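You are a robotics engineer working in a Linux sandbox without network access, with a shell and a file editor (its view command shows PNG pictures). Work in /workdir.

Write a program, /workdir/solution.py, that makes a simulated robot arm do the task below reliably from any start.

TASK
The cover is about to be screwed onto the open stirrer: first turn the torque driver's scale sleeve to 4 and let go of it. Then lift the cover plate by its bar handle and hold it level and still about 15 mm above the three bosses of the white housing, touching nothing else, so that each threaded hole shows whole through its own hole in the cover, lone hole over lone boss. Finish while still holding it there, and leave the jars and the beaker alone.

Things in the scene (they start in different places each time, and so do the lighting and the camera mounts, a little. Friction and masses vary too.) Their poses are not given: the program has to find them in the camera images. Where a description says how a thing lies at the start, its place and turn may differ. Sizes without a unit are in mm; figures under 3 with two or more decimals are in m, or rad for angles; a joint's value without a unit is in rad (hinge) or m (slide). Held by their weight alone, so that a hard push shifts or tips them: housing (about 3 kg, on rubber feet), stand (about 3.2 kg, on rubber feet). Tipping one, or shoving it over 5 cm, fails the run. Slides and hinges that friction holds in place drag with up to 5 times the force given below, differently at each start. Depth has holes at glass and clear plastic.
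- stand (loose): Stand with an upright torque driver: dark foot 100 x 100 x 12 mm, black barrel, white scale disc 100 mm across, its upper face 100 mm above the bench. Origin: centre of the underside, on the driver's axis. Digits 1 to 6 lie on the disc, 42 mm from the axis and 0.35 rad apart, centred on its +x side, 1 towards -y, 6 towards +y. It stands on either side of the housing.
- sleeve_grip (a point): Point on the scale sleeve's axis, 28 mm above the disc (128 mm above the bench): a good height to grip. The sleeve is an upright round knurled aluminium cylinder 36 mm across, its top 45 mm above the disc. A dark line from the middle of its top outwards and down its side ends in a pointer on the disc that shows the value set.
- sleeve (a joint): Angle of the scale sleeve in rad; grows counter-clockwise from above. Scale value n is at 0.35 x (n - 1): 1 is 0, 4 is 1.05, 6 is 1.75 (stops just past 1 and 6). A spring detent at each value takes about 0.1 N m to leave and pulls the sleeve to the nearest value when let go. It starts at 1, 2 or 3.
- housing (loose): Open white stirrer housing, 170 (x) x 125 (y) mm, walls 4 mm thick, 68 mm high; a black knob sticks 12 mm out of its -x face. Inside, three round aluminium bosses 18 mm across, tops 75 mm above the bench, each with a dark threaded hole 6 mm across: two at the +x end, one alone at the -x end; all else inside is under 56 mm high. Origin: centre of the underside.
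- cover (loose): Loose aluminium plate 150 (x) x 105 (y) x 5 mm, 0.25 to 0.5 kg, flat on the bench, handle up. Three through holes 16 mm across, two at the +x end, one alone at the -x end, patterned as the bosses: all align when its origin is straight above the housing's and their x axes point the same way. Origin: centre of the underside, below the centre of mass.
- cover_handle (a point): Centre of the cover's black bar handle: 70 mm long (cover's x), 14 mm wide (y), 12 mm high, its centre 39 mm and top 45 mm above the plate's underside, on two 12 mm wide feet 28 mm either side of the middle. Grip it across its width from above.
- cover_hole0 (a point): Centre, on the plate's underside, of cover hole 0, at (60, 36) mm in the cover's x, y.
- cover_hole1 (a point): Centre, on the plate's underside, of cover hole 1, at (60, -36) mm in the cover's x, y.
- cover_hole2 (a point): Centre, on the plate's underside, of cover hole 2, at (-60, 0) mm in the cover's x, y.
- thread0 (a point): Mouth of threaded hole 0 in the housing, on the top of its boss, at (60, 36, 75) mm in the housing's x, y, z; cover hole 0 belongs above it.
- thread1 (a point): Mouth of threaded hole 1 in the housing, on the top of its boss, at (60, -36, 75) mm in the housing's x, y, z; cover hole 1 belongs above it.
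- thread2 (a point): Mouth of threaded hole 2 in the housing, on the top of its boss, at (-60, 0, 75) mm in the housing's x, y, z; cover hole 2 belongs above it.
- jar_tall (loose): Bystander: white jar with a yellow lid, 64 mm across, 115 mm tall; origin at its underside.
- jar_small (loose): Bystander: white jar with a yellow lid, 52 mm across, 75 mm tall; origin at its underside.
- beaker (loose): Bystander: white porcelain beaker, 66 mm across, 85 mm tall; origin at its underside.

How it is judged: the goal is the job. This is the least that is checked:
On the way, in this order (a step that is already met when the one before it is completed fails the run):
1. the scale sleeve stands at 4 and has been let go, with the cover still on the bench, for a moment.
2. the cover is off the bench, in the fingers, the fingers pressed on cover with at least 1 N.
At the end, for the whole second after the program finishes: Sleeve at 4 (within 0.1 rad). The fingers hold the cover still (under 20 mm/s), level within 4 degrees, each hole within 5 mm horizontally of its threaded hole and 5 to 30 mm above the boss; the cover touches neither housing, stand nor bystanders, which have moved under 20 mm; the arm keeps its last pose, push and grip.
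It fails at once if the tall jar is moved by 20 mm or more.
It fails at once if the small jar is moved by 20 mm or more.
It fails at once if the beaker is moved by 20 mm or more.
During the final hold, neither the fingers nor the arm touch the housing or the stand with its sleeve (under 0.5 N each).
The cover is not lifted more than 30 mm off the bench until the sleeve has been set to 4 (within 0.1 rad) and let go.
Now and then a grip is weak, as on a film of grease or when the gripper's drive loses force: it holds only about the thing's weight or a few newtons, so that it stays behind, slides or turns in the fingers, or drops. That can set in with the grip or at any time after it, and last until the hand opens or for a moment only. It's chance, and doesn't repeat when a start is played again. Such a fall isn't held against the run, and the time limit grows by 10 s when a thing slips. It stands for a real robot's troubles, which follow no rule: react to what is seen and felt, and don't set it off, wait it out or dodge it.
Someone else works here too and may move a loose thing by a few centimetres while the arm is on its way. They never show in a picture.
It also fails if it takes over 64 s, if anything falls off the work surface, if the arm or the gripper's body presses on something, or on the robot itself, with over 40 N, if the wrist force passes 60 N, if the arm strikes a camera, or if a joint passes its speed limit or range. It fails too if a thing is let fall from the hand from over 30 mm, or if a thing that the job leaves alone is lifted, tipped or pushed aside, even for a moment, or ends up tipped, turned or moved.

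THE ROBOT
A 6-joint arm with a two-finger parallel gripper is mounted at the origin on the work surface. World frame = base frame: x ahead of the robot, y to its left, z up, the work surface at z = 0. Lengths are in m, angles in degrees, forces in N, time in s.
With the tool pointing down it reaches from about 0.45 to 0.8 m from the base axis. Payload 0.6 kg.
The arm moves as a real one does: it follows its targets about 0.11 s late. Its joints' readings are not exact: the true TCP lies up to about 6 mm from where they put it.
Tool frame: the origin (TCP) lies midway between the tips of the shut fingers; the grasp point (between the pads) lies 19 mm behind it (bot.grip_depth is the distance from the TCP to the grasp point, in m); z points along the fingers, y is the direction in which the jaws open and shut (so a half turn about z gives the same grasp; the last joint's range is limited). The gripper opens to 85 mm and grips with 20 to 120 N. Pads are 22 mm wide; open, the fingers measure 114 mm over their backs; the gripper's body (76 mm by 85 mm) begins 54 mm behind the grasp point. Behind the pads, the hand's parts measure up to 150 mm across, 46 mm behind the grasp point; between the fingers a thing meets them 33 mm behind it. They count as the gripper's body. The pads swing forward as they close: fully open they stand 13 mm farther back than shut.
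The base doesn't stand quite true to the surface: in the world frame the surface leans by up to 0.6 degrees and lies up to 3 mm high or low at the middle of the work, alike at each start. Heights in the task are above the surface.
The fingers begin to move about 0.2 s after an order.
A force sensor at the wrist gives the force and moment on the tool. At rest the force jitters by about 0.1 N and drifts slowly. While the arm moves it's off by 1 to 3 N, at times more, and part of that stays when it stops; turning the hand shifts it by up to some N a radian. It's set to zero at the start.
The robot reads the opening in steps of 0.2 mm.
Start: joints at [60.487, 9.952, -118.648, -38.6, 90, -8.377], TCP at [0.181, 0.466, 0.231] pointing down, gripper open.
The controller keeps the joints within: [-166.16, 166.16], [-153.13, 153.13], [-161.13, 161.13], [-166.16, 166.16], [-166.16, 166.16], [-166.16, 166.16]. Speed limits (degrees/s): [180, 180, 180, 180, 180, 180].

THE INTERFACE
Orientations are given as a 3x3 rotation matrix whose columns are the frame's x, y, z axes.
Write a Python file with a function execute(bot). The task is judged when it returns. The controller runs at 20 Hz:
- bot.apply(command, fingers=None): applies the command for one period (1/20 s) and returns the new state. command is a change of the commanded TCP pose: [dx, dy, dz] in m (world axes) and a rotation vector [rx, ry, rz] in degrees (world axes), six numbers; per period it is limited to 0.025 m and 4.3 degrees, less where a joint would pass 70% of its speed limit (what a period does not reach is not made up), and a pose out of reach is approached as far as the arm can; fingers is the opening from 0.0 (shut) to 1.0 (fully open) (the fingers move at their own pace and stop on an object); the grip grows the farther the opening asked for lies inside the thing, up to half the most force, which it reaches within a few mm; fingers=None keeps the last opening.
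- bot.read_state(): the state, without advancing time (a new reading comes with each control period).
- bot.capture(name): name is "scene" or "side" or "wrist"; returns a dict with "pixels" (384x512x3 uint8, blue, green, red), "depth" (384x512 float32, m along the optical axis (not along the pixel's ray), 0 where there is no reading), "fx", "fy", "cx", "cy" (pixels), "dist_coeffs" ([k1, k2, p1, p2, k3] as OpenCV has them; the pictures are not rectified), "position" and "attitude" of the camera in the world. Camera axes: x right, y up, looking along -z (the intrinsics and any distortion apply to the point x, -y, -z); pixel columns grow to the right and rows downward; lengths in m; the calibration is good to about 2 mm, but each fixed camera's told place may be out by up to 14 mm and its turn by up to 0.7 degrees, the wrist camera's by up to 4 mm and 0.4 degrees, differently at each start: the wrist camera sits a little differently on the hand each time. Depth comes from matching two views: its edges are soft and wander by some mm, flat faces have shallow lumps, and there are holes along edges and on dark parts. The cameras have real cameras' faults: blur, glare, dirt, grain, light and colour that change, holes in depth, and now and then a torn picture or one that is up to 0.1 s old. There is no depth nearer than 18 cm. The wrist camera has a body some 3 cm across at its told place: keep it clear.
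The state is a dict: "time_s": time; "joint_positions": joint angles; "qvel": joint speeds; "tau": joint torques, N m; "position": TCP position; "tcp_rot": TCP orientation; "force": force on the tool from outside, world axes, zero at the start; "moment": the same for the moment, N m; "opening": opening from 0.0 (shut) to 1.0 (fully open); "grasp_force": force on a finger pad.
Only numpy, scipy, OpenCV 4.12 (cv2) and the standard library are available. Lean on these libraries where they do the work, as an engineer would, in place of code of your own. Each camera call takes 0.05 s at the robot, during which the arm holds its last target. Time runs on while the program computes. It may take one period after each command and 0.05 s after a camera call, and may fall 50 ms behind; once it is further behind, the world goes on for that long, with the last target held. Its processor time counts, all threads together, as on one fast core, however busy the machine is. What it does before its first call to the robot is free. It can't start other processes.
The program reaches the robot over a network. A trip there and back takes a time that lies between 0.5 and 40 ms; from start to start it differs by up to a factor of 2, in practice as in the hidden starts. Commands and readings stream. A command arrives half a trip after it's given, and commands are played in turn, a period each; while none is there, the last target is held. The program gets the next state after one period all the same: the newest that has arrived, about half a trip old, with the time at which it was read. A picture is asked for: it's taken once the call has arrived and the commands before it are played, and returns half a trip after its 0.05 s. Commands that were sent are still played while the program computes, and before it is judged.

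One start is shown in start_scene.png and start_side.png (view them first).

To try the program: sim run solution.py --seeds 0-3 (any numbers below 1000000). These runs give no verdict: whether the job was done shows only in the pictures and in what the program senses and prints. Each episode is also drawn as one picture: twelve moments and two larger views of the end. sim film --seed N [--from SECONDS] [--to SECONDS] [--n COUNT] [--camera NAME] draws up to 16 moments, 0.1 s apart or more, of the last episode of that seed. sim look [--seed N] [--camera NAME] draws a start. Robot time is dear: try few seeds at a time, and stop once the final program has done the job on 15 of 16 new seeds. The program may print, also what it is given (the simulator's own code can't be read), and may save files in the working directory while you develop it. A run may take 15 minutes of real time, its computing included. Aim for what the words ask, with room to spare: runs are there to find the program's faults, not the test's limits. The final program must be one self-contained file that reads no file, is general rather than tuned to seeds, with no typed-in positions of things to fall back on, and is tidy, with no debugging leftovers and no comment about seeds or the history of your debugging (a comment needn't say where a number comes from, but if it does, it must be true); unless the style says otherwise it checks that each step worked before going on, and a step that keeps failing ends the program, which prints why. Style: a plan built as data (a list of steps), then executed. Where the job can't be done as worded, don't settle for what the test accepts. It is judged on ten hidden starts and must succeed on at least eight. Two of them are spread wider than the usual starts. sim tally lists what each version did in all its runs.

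View /workdir/start_scene.png

View /workdir/start_side.png

```bash
cd /workdir; ls -la; sim --help; sim run --help; sim look --help; sim film --help; nproc; python3 -c "import sys,numpy,scipy,cv2;print(sys.version,numpy.__version__,scipy.__version__,cv2.__version__)"; python3 -c "import matplotlib"
```

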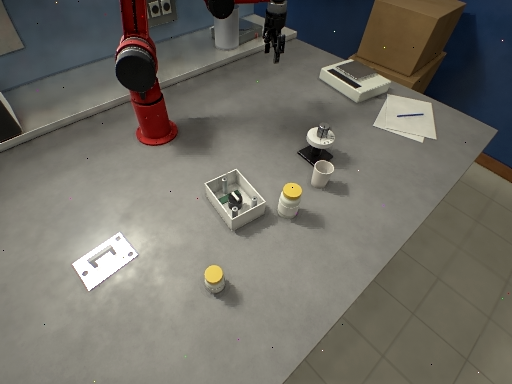

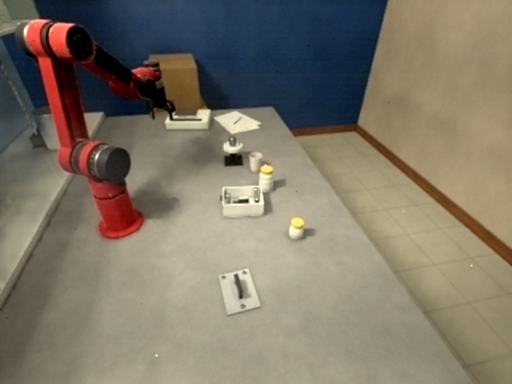

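```text
total 448
drwxr-xr-x  3 agent agent   4096 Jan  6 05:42 .
drwxr-xr-x 23 root  root    4096 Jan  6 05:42 ..
drwxr-xr-x  2 agent agent   4096 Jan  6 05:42 pics
-rw-r--r--  1 agent agent 218379 Jan  1  1970 start_scene.png
-rw-r--r--  1 agent agent 221838 Jan  1  1970 start_side.png
usage: sim [-h] {run,look,film,tally} ...

positional arguments:
  {run,look,film,tally}

options:
  -h, --help            show this help message and exit
usage: sim run [-h] [--seeds SEEDS] [--film] program

positional arguments:
  program

options:
  -h, --help     show this help message and exit
  --seeds SEEDS
  --film
usage: sim look [-h] [--seed SEED] [--camera CAMERA]

options:
  -h, --help       show this help message and exit
  --seed SEED
  --camera CAMERA
usage: sim film [-h] [--seed SEED] [--from START] [--to STOP] [--n N]
                [--camera CAMERA]

options:
  -h, --help       show this help message and exit
  --seed SEED
  --from START
  --to STOP
  --n N
  --camera CAMERA
4
3.13.15 (main, Aug  5 2026, 12:25:43) [GCC 15.3.0] 2.3.5 1.16.1 4.12.0
Traceback (most recent call last):
  File "<string>", line 1, in <module>
    import matplotlib
ModuleNotFoundError: No module named 'matplotlib'
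```

```bash
cd /workdir; for s in 1 2 3 4 5 6; do sim look --seed $s; done; sim look --seed 1 --camera wrist; ls pics; sim tally
```

```bash
cd /workdir; mkdir -p data; cat > probe0.py <<'E'
import numpy as np, pickle, time, os
def execute(bot):
    s=bot.read_state(); print(s, bot.grip_depth, [a for a in dir(bot) if not a.startswith('_')])
    out={'state':s}
    for n in ['scene','side','wrist','scene','side']:
        c=bot.capture(n); out.setdefault(n,[]).append(c)
        print(n,{k:v for k,v in c.items() if k not in('pixels','depth')})
    k=len([f for f in os.listdir('/workdir/data') if f.startswith('p0_')])
    pickle.dump(out,open('/workdir/data/p0_%d_%d.pkl'%(k,os.getpid()),'wb'))
E
time sim run probe0.py --seeds 0; ls data pics
```

```text
picture: /workdir/pics/look_1.png
picture: /workdir/pics/look_2.png
picture: /workdir/pics/look_3.png
picture: /workdir/pics/look_4.png
picture: /workdir/pics/look_5.png
picture: /workdir/pics/look_6.png
picture: /workdir/pics/look_7.png
look_1.png
look_2.png
look_3.png
look_4.png
look_5.png
look_6.png
look_7.png
no runs yet
```

```text
seed 0: ran (1.62 s)
  peaks (forces smoothed over 0.04 s; joint_speed as a share of its limit): {'wrist_N': 0.42, 'joint_speed': 0.0}
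  printed:
    {'time_s': 0.0, 'joint_positions': array([  60.48410101,   10.2871677 , -119.17507898,  -38.30074135,
             90.00000137,   -8.377071  ]), 'qvel': array([ 0.07667457, -0.24677511,  0.33618476, -0.30303941, -0.01725477,
            0.00614024]), 'tau': array([ 1.95553198e-01, -2.20116059e+01,  1.59111576e+01, -4.83167324e+00,
           -9.12935436e-03,  2.47628651e-02]), 'position': array([0.17807112, 0.4614715 , 0.22338779]), 'tcp_rot': array([[ 0.36136815,  0.93236974, -0.00998669],
           [ 0.93220747, -0.3614942 , -0.01763994],
           [-0.02005708, -0.00293515, -0.99979453]]), 'force': array([0., 0., 0.]), 'moment': array([-6.21704036e-05, -8.74757440e-04,  5.29149873e-04]), 'grasp_force': 0.0, 'opening': 0.9987470725995315} 0.0187 ['PlanningError', 'apply', 'capture', 'grip_depth', 'read_state']
    scene {'fx': 260.848, 'fy': 259.776, 'cx': 240.532, 'cy': 197.212, 'dist_coeffs': array([ 0.023, -0.038,  0.   ,  0.   ,  0.   ]), 'position': array([ 0.90356093, -0.31639769,  0.72310049]), 'attitude': array([[ 0.63972973, -0.61660539,  0.45885038],
           [ 0.76855052,  0.506417  , -0.39098838],
           [ 0.00871591,  0.60277659,  0.79786241]])}
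    side {'fx': 279.75466666666665, 'fy': 279.584, 'cx': 256.57733333333334, 'cy': 195.42533333333333, 'dist_coeffs': array([0., 0., 0., 0., 0.]), 'position': array([ 0.33792788, -0.92849914,  0.74717051]), 'attitude': array([[ 0.97315715,  0.12574853, -0.19274978],
           [-0.23001593,  0.55911667, -0.7965433 ],
           [ 0.00760546,  0.81949732,  0.57303254]])}
    wrist {'fx': 345.04533333333336, 'fy': 347.0933333333333, 'cx': 255.5, 'cy': 191.5, 'dist_coeffs': array([-0.06587,  0.06   ,  0.     ,  0.     ,  0.     ]), 'position': array([0.21102144, 0.52445314, 0.36530195]), 'attitude': array([[ 0.93265881,  0.34516412,  0.10492513],
           [-0.36075119,  0.89431558,  0.26468513],
           [-0.00247637, -0.28471278,  0.95860967]])}
    scene {'fx': 260.848, 'fy': 259.776, 'cx': 240.532, 'cy': 197.212, 'dist_coeffs': array([ 0.023, -0.038,  0.   ,  0.   ,  0.   ]), 'position': array([ 0.90356093, -0.31639769,  0.72310049]), 'attitude': array([[ 0.63972973, -0.61660539,  0.45885038],
           [ 0.76855052,  0.506417  , -0.39098838],
           [ 0.00871591,  0.60277659,  0.79786241]])}
    side {'fx': 279.75466666666665, 'fy': 279.584, 'cx': 256.57733333333334, 'cy': 195.42533333333333, 'dist_coeffs': array([0., 0., 0., 0., 0.]), 'position': array([ 0.33792788, -0.92849914,  0.74717051]), 'attitude': array([[ 0.97315715,  0.12574853, -0.19274978],
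           [-0.23001593,  0.55911667, -0.7965433 ],
           [ 0.00760546,  0.81949732,  0.57303254]])}
1 run
data:
p0_0_1263.pkl

pics:
look_1.png
look_2.png
look_3.png
look_4.png
look_5.png
look_6.png
look_7.png

real	0m3.889s
user	0m0.025s
sys	0m0.000s
```

```bash
cd /workdir; python3 -c "
import cv2,numpy as np
ims=[cv2.imread(f'pics/look_{i}.png') for i in range(1,8)]
print([i.shape for i in ims])
cv2.imwrite('m.png',np.vstack([np.hstack(ims[0:3]),np.hstack(ims[3:6])]))
"
```

View /workdir/m.png

View /workdir/pics/look_7.png

```text
[(384, 512, 3), (384, 512, 3), (384, 512, 3), (384, 512, 3), (384, 512, 3), (384, 512, 3), (384, 512, 3)]
```

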